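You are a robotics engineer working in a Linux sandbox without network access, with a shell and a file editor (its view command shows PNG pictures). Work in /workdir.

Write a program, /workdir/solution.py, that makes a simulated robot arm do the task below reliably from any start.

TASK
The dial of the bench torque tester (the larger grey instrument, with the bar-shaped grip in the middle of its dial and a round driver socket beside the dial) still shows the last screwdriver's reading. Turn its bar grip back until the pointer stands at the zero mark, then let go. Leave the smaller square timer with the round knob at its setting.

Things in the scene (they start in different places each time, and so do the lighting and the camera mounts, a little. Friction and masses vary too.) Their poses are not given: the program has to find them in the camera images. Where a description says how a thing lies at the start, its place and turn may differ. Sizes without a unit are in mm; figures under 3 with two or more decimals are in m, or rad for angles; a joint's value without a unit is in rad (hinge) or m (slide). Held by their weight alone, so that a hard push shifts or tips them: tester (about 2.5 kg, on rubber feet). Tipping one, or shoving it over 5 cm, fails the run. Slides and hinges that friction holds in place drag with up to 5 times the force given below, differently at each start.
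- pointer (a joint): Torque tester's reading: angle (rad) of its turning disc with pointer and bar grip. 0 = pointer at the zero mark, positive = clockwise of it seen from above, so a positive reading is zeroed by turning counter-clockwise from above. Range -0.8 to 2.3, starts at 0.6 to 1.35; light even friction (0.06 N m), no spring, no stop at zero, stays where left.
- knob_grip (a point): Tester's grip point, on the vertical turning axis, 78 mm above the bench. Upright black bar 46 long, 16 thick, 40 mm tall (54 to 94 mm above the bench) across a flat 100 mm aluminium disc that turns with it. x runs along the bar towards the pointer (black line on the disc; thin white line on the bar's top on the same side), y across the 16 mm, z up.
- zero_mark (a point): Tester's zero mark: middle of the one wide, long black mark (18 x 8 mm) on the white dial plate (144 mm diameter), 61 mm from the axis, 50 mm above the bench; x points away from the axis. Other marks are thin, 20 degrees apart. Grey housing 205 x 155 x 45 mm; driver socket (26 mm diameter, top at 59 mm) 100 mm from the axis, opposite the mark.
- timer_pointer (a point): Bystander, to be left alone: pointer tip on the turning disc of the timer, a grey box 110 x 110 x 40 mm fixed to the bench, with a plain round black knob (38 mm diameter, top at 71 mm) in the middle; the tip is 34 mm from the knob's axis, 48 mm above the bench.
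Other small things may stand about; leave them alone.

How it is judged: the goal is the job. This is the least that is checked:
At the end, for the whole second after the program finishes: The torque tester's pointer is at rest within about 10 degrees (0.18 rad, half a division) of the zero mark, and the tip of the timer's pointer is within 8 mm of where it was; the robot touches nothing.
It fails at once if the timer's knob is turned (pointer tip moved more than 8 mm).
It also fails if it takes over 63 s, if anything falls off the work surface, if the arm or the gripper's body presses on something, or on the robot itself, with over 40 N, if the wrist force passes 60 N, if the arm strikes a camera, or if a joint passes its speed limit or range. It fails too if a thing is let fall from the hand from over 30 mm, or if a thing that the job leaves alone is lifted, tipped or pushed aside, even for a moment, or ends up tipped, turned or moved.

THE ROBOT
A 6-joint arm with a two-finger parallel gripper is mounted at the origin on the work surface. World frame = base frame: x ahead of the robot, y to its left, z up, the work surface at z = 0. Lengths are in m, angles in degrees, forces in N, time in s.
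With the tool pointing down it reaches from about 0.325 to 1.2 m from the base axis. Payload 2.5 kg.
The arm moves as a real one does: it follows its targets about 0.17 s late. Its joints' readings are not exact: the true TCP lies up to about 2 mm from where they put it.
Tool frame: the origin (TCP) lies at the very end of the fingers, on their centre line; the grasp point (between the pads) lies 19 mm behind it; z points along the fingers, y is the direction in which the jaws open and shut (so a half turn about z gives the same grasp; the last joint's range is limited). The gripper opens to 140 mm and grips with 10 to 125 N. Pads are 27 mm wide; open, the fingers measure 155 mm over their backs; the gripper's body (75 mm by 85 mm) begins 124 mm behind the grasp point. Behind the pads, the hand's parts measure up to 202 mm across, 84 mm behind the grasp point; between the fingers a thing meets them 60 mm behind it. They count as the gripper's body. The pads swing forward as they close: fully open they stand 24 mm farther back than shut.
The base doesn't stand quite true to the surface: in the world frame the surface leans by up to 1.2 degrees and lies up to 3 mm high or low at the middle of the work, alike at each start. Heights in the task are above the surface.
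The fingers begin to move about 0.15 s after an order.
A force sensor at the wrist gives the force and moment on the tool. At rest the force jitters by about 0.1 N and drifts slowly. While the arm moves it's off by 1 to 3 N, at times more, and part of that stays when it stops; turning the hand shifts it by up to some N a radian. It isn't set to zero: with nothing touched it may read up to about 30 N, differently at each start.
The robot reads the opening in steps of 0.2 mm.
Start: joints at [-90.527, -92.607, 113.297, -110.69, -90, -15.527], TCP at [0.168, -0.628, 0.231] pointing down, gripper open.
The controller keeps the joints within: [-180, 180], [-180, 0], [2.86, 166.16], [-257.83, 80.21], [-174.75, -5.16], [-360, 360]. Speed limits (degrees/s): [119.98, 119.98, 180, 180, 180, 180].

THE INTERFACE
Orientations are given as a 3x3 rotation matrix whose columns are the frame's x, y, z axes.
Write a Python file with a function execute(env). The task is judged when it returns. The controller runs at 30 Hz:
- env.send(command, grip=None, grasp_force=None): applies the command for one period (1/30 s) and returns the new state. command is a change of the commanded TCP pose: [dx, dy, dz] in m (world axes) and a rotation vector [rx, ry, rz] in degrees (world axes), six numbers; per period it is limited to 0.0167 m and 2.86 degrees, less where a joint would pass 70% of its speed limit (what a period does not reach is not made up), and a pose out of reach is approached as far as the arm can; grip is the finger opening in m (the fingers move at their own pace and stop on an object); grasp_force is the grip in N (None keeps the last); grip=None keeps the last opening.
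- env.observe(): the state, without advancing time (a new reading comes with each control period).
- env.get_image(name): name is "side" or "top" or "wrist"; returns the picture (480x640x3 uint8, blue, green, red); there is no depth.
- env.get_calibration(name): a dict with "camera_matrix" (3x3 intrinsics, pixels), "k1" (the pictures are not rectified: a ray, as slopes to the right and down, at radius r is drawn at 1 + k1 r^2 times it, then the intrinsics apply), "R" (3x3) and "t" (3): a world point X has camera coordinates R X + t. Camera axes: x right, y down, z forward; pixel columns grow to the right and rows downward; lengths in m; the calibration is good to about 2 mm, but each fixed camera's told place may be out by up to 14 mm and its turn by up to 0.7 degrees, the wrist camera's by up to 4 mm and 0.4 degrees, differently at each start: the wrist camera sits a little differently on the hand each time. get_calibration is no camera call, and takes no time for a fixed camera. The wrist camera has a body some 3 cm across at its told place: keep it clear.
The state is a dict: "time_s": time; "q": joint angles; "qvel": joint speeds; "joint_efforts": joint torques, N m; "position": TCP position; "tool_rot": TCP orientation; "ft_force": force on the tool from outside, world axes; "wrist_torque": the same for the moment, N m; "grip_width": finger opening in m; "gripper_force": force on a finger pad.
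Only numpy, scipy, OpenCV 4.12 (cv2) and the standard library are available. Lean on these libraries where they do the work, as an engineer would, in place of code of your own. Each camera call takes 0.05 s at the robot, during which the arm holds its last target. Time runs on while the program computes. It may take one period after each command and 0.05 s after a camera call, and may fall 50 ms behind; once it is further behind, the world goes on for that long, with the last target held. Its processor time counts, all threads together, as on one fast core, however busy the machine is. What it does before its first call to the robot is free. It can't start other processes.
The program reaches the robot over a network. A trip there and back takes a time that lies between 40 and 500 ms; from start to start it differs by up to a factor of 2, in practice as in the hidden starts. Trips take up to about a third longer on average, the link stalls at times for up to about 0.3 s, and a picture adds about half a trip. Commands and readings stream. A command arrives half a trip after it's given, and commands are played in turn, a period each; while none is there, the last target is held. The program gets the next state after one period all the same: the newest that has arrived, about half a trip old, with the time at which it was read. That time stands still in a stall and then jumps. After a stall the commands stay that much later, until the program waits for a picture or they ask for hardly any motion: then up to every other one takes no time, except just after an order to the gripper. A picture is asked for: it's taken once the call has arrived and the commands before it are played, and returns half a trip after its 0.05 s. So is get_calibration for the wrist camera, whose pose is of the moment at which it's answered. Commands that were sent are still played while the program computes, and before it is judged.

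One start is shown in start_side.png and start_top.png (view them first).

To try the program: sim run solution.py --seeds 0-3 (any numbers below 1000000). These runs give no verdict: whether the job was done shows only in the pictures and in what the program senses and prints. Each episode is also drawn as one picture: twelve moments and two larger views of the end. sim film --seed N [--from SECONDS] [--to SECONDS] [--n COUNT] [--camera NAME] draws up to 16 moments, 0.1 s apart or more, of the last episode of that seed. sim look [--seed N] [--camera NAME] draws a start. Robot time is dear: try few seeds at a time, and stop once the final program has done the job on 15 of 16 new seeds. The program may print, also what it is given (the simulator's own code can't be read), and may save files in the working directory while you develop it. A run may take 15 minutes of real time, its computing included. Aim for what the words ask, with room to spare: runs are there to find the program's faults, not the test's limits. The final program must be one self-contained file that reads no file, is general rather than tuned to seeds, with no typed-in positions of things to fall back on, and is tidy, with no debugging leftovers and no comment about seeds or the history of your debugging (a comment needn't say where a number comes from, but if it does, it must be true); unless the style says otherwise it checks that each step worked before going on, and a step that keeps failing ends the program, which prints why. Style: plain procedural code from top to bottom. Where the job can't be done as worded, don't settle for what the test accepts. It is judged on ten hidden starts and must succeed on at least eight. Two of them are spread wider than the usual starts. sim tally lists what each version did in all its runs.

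View /workdir/start_side.png

View /workdir/start_top.png

```bash
cd /workdir; ls -la; sim --help; sim run --help; sim look --help; sim film --help
```

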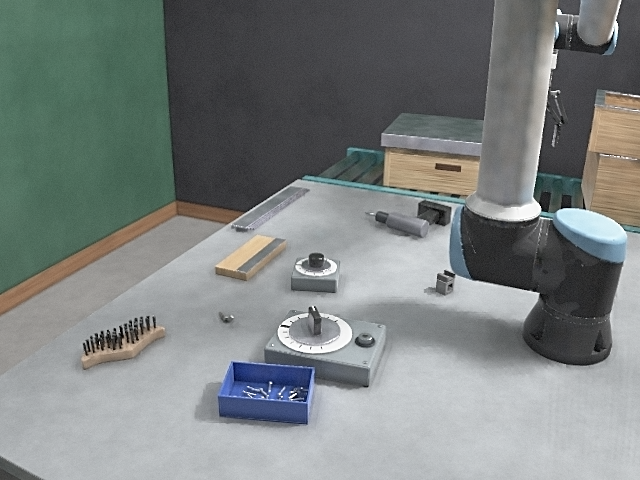

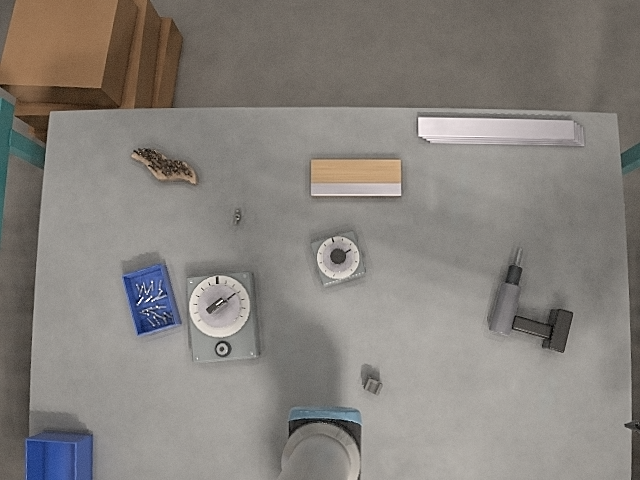

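```text
total 852
drwxr-xr-x  3 agent agent   4096 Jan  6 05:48 .
drwxr-xr-x 23 root  root    4096 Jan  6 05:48 ..
drwxr-xr-x  2 agent agent   4096 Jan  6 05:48 pics
-rw-r--r--  1 agent agent 435467 Jan  1  1970 start_side.png
-rw-r--r--  1 agent agent 419569 Jan  1  1970 start_top.png
usage: sim [-h] {run,look,film,tally} ...

positional arguments:
  {run,look,film,tally}

options:
  -h, --help            show this help message and exit
usage: sim run [-h] [--seeds SEEDS] [--film] program

positional arguments:
  program

options:
  -h, --help     show this help message and exit
  --seeds SEEDS
  --film
usage: sim look [-h] [--seed SEED] [--camera CAMERA]

options:
  -h, --help       show this help message and exit
  --seed SEED
  --camera CAMERA
usage: sim film [-h] [--seed SEED] [--from START] [--to STOP] [--n N]
                [--camera CAMERA]

options:
  -h, --help       show this help message and exit
  --seed SEED
  --from START
  --to STOP
  --n N
  --camera CAMERA
```

```bash
cd /workdir; for s in 0 1 2 3 4 5; do sim look --seed $s --camera top; done; sim look --seed 0 --camera wrist; ls pics; python3 -c "import cv2,scipy;print(cv2.__version__,scipy.__version__)"; nproc
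```

```text
picture: /workdir/pics/look_1.png
picture: /workdir/pics/look_2.png
picture: /workdir/pics/look_3.png
picture: /workdir/pics/look_4.png
picture: /workdir/pics/look_5.png
picture: /workdir/pics/look_6.png
picture: /workdir/pics/look_7.png
look_1.png
look_2.png
look_3.png
look_4.png
look_5.png
look_6.png
look_7.png
4.12.0 1.16.1
4
```

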